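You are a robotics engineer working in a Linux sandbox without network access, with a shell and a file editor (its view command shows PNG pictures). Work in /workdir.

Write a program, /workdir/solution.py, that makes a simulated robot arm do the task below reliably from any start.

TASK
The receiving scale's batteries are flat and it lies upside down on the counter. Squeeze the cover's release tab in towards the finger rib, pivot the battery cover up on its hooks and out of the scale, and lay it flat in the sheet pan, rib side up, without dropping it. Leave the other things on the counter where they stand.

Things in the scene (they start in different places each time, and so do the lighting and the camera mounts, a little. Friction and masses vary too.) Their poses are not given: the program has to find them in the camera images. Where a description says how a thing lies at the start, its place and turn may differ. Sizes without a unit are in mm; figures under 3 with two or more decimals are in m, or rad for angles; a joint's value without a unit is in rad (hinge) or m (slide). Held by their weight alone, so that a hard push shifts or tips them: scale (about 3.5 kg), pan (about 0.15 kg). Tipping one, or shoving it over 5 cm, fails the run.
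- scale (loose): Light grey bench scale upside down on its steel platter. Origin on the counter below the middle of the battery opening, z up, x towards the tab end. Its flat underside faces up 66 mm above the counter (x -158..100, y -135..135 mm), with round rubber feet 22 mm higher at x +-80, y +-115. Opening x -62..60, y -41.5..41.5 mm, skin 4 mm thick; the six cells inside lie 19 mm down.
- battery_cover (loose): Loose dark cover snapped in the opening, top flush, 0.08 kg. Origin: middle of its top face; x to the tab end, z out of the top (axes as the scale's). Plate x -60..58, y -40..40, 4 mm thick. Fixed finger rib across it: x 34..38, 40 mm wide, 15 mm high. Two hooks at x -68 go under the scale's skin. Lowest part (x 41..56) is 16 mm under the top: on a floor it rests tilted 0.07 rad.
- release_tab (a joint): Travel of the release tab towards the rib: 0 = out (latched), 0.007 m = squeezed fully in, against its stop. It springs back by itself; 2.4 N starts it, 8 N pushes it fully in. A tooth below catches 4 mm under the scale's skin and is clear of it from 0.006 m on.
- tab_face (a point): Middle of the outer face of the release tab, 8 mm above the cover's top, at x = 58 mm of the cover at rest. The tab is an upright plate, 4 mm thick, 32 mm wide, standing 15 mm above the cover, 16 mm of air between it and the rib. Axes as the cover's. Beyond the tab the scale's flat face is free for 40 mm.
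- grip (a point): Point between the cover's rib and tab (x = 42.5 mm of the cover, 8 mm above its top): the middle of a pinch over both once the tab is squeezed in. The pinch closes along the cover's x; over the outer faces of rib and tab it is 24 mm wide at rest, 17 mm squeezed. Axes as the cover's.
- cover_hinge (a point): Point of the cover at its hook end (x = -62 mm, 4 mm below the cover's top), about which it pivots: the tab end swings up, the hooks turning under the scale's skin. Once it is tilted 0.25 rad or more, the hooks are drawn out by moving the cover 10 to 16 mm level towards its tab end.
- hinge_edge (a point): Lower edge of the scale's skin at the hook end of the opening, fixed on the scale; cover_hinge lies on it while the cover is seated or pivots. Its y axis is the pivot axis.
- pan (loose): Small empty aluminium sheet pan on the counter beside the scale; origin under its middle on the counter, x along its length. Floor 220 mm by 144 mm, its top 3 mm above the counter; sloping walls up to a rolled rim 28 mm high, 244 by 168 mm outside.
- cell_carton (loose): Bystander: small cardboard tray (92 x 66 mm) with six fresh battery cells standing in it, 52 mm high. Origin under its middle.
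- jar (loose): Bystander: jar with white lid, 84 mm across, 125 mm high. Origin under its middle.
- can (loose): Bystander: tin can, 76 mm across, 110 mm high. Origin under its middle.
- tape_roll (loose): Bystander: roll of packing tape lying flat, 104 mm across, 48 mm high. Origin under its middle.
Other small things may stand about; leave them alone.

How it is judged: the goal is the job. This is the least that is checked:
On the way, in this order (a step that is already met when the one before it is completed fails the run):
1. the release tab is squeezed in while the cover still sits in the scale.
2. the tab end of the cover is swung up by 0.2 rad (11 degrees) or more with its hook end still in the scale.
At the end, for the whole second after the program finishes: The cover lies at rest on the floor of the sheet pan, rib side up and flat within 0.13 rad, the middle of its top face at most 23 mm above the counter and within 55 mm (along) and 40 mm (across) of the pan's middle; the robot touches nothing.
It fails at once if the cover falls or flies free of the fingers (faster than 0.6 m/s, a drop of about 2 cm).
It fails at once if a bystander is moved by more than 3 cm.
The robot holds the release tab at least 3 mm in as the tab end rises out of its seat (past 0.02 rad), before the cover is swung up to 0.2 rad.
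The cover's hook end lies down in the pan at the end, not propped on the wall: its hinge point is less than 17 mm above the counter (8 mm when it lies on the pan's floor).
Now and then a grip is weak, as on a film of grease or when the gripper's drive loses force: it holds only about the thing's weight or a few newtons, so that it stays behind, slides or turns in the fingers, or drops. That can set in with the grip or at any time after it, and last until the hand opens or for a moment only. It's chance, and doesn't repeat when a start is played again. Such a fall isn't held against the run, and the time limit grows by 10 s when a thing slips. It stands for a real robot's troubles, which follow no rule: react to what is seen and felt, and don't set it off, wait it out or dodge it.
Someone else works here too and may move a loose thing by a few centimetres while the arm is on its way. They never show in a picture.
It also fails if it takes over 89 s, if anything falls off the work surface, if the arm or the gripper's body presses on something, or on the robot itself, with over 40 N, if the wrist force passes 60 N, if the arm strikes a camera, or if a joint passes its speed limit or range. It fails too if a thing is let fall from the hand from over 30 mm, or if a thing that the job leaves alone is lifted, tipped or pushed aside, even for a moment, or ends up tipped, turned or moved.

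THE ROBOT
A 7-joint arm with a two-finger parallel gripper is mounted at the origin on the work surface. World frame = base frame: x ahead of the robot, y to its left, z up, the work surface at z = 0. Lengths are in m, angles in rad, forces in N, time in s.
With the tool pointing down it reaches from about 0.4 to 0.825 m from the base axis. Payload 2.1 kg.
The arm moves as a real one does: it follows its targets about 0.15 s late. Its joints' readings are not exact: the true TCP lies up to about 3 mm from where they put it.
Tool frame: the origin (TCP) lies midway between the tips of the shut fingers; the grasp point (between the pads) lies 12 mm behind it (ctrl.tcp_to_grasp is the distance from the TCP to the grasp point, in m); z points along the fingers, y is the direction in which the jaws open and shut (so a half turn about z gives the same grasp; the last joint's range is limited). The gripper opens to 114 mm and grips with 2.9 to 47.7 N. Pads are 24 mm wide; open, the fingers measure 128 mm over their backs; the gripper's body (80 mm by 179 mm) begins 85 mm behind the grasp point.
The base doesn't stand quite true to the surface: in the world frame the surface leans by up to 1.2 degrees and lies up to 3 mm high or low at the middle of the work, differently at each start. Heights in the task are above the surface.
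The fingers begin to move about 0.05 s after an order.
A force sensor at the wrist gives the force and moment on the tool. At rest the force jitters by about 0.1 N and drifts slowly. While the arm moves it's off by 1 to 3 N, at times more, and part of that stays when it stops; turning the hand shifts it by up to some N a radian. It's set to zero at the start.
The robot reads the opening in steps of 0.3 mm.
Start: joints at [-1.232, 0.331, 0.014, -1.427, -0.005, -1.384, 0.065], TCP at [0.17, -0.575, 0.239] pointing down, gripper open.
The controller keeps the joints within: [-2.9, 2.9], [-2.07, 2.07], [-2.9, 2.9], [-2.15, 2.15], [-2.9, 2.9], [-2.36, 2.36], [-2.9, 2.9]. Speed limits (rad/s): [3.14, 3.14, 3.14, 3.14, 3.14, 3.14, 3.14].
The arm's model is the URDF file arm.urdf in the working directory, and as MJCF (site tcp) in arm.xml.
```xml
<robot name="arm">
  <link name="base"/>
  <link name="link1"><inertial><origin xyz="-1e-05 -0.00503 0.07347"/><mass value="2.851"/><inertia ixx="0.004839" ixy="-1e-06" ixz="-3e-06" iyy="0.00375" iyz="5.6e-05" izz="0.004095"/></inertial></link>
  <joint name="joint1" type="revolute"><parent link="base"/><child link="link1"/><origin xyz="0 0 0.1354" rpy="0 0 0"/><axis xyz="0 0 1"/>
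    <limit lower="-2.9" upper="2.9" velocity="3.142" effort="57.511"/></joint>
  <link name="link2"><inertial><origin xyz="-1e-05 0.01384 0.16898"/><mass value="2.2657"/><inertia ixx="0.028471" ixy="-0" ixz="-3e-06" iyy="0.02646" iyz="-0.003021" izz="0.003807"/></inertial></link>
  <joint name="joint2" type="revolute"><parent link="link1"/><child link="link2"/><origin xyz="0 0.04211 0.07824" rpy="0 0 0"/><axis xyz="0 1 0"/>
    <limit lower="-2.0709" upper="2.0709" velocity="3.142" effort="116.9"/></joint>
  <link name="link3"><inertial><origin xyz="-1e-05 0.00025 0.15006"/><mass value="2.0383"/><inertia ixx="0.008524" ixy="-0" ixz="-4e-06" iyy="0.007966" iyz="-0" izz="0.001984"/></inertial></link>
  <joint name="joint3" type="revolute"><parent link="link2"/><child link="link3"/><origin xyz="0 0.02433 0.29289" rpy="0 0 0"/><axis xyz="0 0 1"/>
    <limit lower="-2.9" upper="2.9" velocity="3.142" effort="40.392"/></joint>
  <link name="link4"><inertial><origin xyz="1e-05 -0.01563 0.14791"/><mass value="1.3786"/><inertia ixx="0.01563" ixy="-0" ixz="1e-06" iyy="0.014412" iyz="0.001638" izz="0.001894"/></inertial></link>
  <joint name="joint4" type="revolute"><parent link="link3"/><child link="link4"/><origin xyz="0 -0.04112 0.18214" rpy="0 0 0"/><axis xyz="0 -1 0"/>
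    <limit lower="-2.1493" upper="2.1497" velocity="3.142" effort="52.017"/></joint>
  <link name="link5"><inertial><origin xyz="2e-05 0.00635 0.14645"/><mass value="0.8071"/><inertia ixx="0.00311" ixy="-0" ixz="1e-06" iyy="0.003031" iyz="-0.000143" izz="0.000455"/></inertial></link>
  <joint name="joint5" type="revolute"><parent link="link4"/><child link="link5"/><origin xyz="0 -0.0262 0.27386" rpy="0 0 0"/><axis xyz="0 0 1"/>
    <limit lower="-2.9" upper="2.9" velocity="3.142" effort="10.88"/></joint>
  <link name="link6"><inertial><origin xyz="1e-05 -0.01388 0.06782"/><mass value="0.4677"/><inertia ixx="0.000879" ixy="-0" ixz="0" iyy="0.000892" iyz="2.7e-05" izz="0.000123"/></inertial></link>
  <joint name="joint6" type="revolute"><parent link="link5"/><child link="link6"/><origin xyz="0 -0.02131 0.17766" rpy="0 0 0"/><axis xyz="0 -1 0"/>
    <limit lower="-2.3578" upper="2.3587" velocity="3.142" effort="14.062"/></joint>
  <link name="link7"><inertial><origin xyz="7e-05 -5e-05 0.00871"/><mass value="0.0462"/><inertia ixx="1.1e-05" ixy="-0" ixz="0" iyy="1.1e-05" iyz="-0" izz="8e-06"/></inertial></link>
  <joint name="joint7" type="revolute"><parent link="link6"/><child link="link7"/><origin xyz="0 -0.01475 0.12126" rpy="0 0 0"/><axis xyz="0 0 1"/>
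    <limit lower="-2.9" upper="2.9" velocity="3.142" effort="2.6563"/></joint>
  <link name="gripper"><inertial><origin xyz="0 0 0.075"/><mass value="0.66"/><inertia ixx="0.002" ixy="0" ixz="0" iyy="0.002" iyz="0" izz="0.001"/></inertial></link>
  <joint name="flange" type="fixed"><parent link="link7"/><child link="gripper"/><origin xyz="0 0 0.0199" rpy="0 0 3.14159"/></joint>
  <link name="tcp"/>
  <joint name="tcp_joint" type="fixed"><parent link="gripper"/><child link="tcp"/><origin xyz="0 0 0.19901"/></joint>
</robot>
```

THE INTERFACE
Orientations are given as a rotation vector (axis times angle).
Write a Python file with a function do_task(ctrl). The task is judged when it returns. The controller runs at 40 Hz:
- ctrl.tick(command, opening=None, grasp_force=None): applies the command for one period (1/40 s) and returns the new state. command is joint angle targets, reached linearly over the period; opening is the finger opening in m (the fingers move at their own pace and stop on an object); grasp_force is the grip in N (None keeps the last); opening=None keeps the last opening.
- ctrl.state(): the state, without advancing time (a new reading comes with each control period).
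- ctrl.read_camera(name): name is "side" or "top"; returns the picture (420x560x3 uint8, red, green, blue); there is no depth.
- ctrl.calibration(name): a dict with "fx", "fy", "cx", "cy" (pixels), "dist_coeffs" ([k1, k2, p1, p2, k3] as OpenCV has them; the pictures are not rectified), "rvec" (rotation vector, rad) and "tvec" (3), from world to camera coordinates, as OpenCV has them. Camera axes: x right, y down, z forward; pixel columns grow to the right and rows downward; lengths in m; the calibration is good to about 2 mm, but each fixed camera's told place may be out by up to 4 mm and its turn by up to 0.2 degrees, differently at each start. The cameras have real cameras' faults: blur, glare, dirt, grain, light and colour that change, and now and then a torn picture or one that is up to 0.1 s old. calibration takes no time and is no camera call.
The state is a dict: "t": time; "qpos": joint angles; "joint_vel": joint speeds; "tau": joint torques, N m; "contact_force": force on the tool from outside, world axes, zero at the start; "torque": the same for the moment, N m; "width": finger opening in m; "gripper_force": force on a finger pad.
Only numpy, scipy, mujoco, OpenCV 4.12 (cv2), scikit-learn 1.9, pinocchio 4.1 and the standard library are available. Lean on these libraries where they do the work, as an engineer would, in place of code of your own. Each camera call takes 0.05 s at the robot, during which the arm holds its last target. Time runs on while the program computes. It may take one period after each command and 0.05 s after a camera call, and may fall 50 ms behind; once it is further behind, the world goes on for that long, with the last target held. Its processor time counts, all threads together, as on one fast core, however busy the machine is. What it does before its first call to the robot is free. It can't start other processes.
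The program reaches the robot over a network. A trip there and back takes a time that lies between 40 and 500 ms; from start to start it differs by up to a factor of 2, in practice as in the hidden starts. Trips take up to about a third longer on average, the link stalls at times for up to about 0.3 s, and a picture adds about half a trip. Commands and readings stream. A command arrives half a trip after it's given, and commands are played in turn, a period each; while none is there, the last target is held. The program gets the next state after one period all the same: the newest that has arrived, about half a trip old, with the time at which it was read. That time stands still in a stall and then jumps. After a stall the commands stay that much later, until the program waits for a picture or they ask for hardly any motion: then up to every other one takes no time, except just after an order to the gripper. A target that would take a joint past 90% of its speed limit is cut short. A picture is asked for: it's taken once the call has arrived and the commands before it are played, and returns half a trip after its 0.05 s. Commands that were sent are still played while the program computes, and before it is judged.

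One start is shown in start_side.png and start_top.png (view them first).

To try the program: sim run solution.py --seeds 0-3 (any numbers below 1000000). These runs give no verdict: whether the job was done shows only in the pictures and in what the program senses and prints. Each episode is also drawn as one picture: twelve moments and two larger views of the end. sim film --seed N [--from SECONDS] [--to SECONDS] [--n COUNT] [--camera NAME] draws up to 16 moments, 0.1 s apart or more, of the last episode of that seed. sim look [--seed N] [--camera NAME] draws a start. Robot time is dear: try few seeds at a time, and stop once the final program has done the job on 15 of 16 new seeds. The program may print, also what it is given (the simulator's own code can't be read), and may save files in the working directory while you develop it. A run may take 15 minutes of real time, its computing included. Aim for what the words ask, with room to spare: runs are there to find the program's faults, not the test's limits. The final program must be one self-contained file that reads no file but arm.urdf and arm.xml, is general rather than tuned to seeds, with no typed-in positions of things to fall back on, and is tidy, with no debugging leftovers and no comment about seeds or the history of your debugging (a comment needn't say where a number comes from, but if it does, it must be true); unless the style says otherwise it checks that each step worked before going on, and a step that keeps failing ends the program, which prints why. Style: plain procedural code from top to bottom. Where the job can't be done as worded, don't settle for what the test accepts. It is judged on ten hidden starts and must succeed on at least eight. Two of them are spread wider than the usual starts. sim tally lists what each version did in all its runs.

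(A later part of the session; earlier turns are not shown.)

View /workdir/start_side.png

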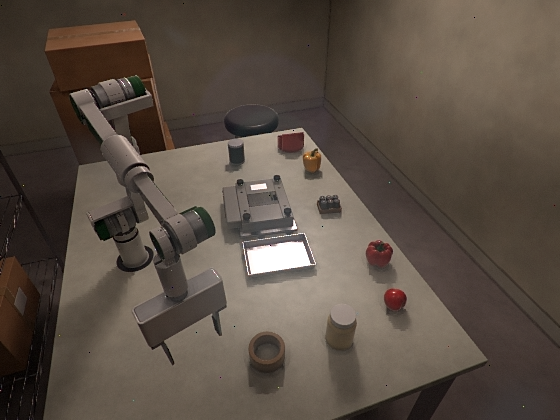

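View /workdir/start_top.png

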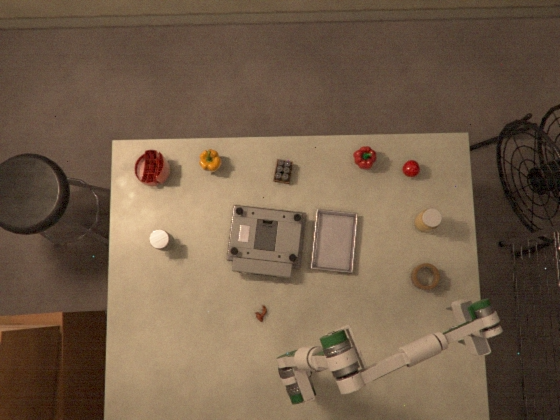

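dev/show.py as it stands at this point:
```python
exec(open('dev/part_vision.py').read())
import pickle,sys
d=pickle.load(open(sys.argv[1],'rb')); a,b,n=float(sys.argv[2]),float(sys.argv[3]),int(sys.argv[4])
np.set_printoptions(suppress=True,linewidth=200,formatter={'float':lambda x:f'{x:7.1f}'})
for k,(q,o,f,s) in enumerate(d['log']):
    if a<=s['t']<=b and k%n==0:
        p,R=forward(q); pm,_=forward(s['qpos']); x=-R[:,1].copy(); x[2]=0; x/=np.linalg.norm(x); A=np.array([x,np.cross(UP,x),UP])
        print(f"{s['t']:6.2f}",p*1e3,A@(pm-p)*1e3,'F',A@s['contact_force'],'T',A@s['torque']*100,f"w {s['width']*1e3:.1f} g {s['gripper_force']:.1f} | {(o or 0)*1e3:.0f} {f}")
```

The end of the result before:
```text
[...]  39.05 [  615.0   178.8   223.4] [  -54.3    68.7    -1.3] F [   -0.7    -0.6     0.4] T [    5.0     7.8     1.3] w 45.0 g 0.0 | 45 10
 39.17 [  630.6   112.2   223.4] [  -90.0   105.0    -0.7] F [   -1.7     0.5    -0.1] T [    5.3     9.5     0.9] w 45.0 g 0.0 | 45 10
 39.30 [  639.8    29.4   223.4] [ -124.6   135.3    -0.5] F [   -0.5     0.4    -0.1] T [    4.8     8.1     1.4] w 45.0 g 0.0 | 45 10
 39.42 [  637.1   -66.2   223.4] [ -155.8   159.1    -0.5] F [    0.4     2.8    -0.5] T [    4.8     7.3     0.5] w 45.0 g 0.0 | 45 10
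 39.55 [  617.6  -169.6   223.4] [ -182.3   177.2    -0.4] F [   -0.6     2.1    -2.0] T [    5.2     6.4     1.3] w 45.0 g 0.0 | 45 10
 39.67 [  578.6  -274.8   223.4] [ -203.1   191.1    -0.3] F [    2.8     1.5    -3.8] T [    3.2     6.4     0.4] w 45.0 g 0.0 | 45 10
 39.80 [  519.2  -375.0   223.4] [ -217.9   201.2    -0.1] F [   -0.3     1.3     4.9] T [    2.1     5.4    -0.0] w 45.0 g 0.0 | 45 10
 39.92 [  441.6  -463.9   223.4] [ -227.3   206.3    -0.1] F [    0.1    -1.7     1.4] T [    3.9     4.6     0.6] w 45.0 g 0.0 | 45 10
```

View /workdir/pics/film_23_2.png

```bash
cd /workdir; python dev/show.py data/last.pkl 19.7 25 5
```

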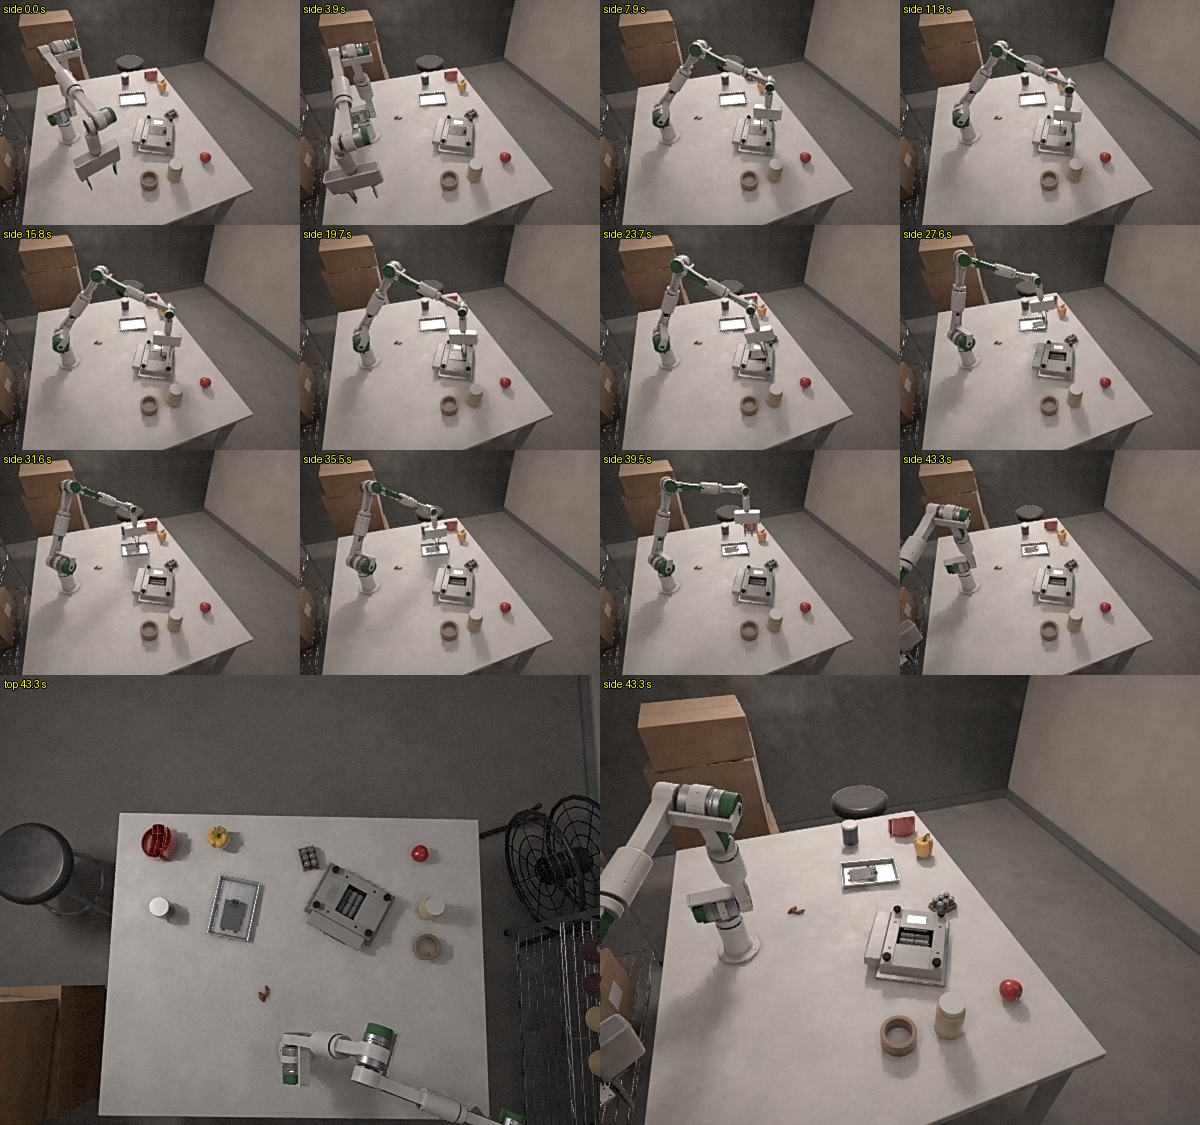

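```text
 19.78 [  621.8  -226.6    82.4] [    0.7     0.3    -6.7] F [    0.0    -0.5    -2.5] T [    1.3    -9.0     0.6] w 16.5 g 35.9 | 0 35
 19.91 [  621.4  -226.4    84.7] [    1.1     0.2    -6.5] F [   -0.7    -0.4    -3.4] T [    3.4    -9.0    -0.5] w 16.5 g 35.8 | 0 35
 20.03 [  620.8  -226.1    87.0] [    1.3     0.2    -6.3] F [   -0.1    -0.1    -2.2] T [    4.7    -6.7    -2.3] w 16.5 g 35.8 | 0 35
 20.16 [  620.3  -225.8    89.2] [    1.5     0.2    -6.0] F [    0.3     0.3    -2.7] T [    7.4    -6.0    -2.0] w 16.5 g 35.8 | 0 35
 20.28 [  619.8  -225.5    91.2] [    1.6     0.2    -5.6] F [    0.2     0.2    -3.5] T [    8.9    -5.8    -2.3] w 16.5 g 35.8 | 0 35
 20.41 [  619.2  -225.3    93.0] [    1.6     0.1    -5.1] F [    0.6     0.3    -3.0] T [    9.3    -6.5    -2.1] w 16.5 g 35.8 | 0 35
 20.53 [  618.8  -225.0    94.5] [    1.6     0.0    -4.5] F [    0.5     0.4    -3.3] T [    9.2    -5.3    -1.0] w 16.5 g 35.8 | 0 35
 20.66 [  618.4  -224.8    95.8] [    1.5     0.0    -3.8] F [    0.5     0.8    -2.3] T [    9.5    -4.4    -1.6] w 16.5 g 35.8 | 0 35
 20.78 [  618.1  -224.7    96.7] [    1.3    -0.0    -3.0] F [    0.5     0.5    -2.7] T [    9.1    -4.6    -0.7] w 16.5 g 35.8 | 0 35
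 20.91 [  617.9  -224.6    97.3] [    1.0    -0.1    -2.1] F [    0.4    -0.1    -2.2] T [    9.1    -4.7    -1.1] w 16.5 g 35.8 | 0 35
 21.03 [  617.8  -224.5    97.4] [    0.6    -0.1    -1.1] F [    0.5     0.7    -2.1] T [    6.5    -4.8    -2.3] w 16.5 g 35.8 | 0 35
 21.16 [  617.8  -224.5    97.4] [    0.3    -0.2    -0.4] F [    0.6     0.2    -2.7] T [    6.0    -5.2    -0.9] w 16.5 g 35.8 | 0 35
 21.28 [  617.8  -224.5    97.4] [    0.1    -0.2     0.0] F [    0.5     0.2    -2.3] T [    4.7    -3.7    -0.3] w 16.5 g 35.8 | 0 35
 21.41 [  617.8  -224.5    97.4] [    0.1    -0.2     0.1] F [    0.8    -0.1    -2.2] T [    4.2    -3.9    -0.8] w 16.5 g 35.8 | 0 35
 22.22 [  617.9  -224.5    97.4] [   -0.0    -0.2     0.0] F [    1.0     0.1    -2.1] T [    0.3    -2.3     0.4] w 16.5 g 35.7 | 0 35
 22.34 [  618.5  -224.9    97.4] [   -0.8    -0.2     0.0] F [    1.0    -0.1    -2.1] T [   -0.5    -2.8     0.3] w 16.5 g 35.7 | 0 35
 22.47 [  620.0  -225.7    97.4] [   -2.4    -0.2     0.0] F [    0.9     0.1    -2.3] T [   -0.3    -3.0     0.2] w 16.5 g 35.7 | 0 35
 22.59 [  621.9  -226.7    97.4] [   -4.6    -0.2     0.0] F [    0.8     0.1    -2.1] T [   -0.3    -2.1     0.7] w 16.5 g 35.7 | 0 35
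 22.72 [  624.0  -227.8    97.4] [   -7.1     0.1    -0.0] F [    0.7     0.2    -2.4] T [   -1.6    -1.4     0.3] w 16.5 g 35.7 | 0 35
 22.84 [  626.1  -228.9    97.4] [   -8.1     0.5     0.3] F [   -0.1    -0.1    -2.4] T [   -0.4    10.7     0.1] w 16.5 g 35.7 | 0 35
 22.97 [  627.8  -229.8    97.4] [   -6.7     0.3     0.8] F [   -0.3    -0.6    -1.5] T [    0.9    17.2     0.8] w 16.5 g 35.5 | 0 35
 23.09 [  629.0  -230.4    97.4] [   -5.0    -0.1     0.8] F [    0.0    -0.1    -0.7] T [    1.2    19.3     1.7] w 16.5 g 35.5 | 0 35
 23.22 [  629.3  -230.6    97.4] [   -3.0    -0.6     0.5] F [    0.4     0.2    -0.5] T [    2.5    19.6     0.6] w 16.5 g 35.5 | 0 35
 23.34 [  629.3  -230.6    97.4] [   -1.3    -0.9     0.3] F [    0.2    -0.1    -0.3] T [    1.6    19.5     1.7] w 16.5 g 35.5 | 0 35
 23.47 [  629.3  -230.6    97.4] [   -0.3    -0.6     0.1] F [   -0.1    -0.3    -0.5] T [    1.7    20.0     1.0] w 16.5 g 35.5 | 0 35
 23.59 [  629.3  -230.6    97.4] [   -0.1    -0.3     0.0] F [    0.3     0.0    -0.2] T [    1.5    20.4     1.3] w 16.5 g 35.5 | 0 35
 23.72 [  629.3  -230.6    97.5] [   -0.0    -0.2    -0.0] F [   -0.2    -0.3    -0.4] T [    1.6    20.6     1.4] w 16.5 g 35.5 | 0 35
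 23.84 [  629.3  -230.6    99.6] [   -0.0    -0.1    -2.1] F [   -0.1    -0.4    -0.4] T [    1.4    19.9     1.5] w 16.5 g 35.5 | 0 35
 23.97 [  629.3  -230.6   104.1] [   -0.0    -0.1    -6.7] F [   -0.3    -0.5    -0.8] T [    0.4    20.3     1.6] w 16.5 g 35.5 | 0 35
 24.09 [  629.3  -230.6   110.4] [   -0.2     0.0   -12.8] F [   -0.3    -0.1    -0.6] T [    1.5    19.4     1.2] w 16.5 g 35.5 | 0 35
 24.22 [  629.3  -230.6   117.7] [   -0.6    -0.2   -18.9] F [   -0.0    -0.0    -0.5] T [    1.4    21.7     0.6] w 16.5 g 35.5 | 0 35
 24.34 [  629.3  -230.6   125.5] [   -0.3    -0.3   -21.2] F [   -0.5    -1.0    -0.7] T [    1.7    19.9     1.1] w 16.5 g 35.5 | 0 35
 24.47 [  629.3  -230.6   133.0] [   -0.0    -0.3   -21.1] F [    0.5    -0.8     0.0] T [    0.8    19.5    -0.2] w 16.5 g 35.5 | 0 35
 24.59 [  629.3  -230.6   139.6] [    0.1    -0.3   -19.7] F [    0.8     0.2    -1.0] T [    0.8    19.2     0.8] w 16.5 g 35.5 | 0 35
 24.72 [  629.3  -230.6   144.5] [    0.1     0.4   -16.7] F [    0.3    -1.0    -1.6] T [    0.5    19.2     1.0] w 16.5 g 35.5 | 0 35
 24.84 [  629.3  -230.6   147.2] [    0.1     0.5   -12.1] F [   -0.6     0.4    -0.8] T [    1.4    19.2     1.9] w 16.5 g 35.5 | 0 35
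 24.97 [  629.3  -230.6   147.4] [    0.1     0.3    -6.2] F [   -0.4     0.9    -1.1] T [    1.0    20.3     0.3] w 16.5 g 35.5 | 0 35
```

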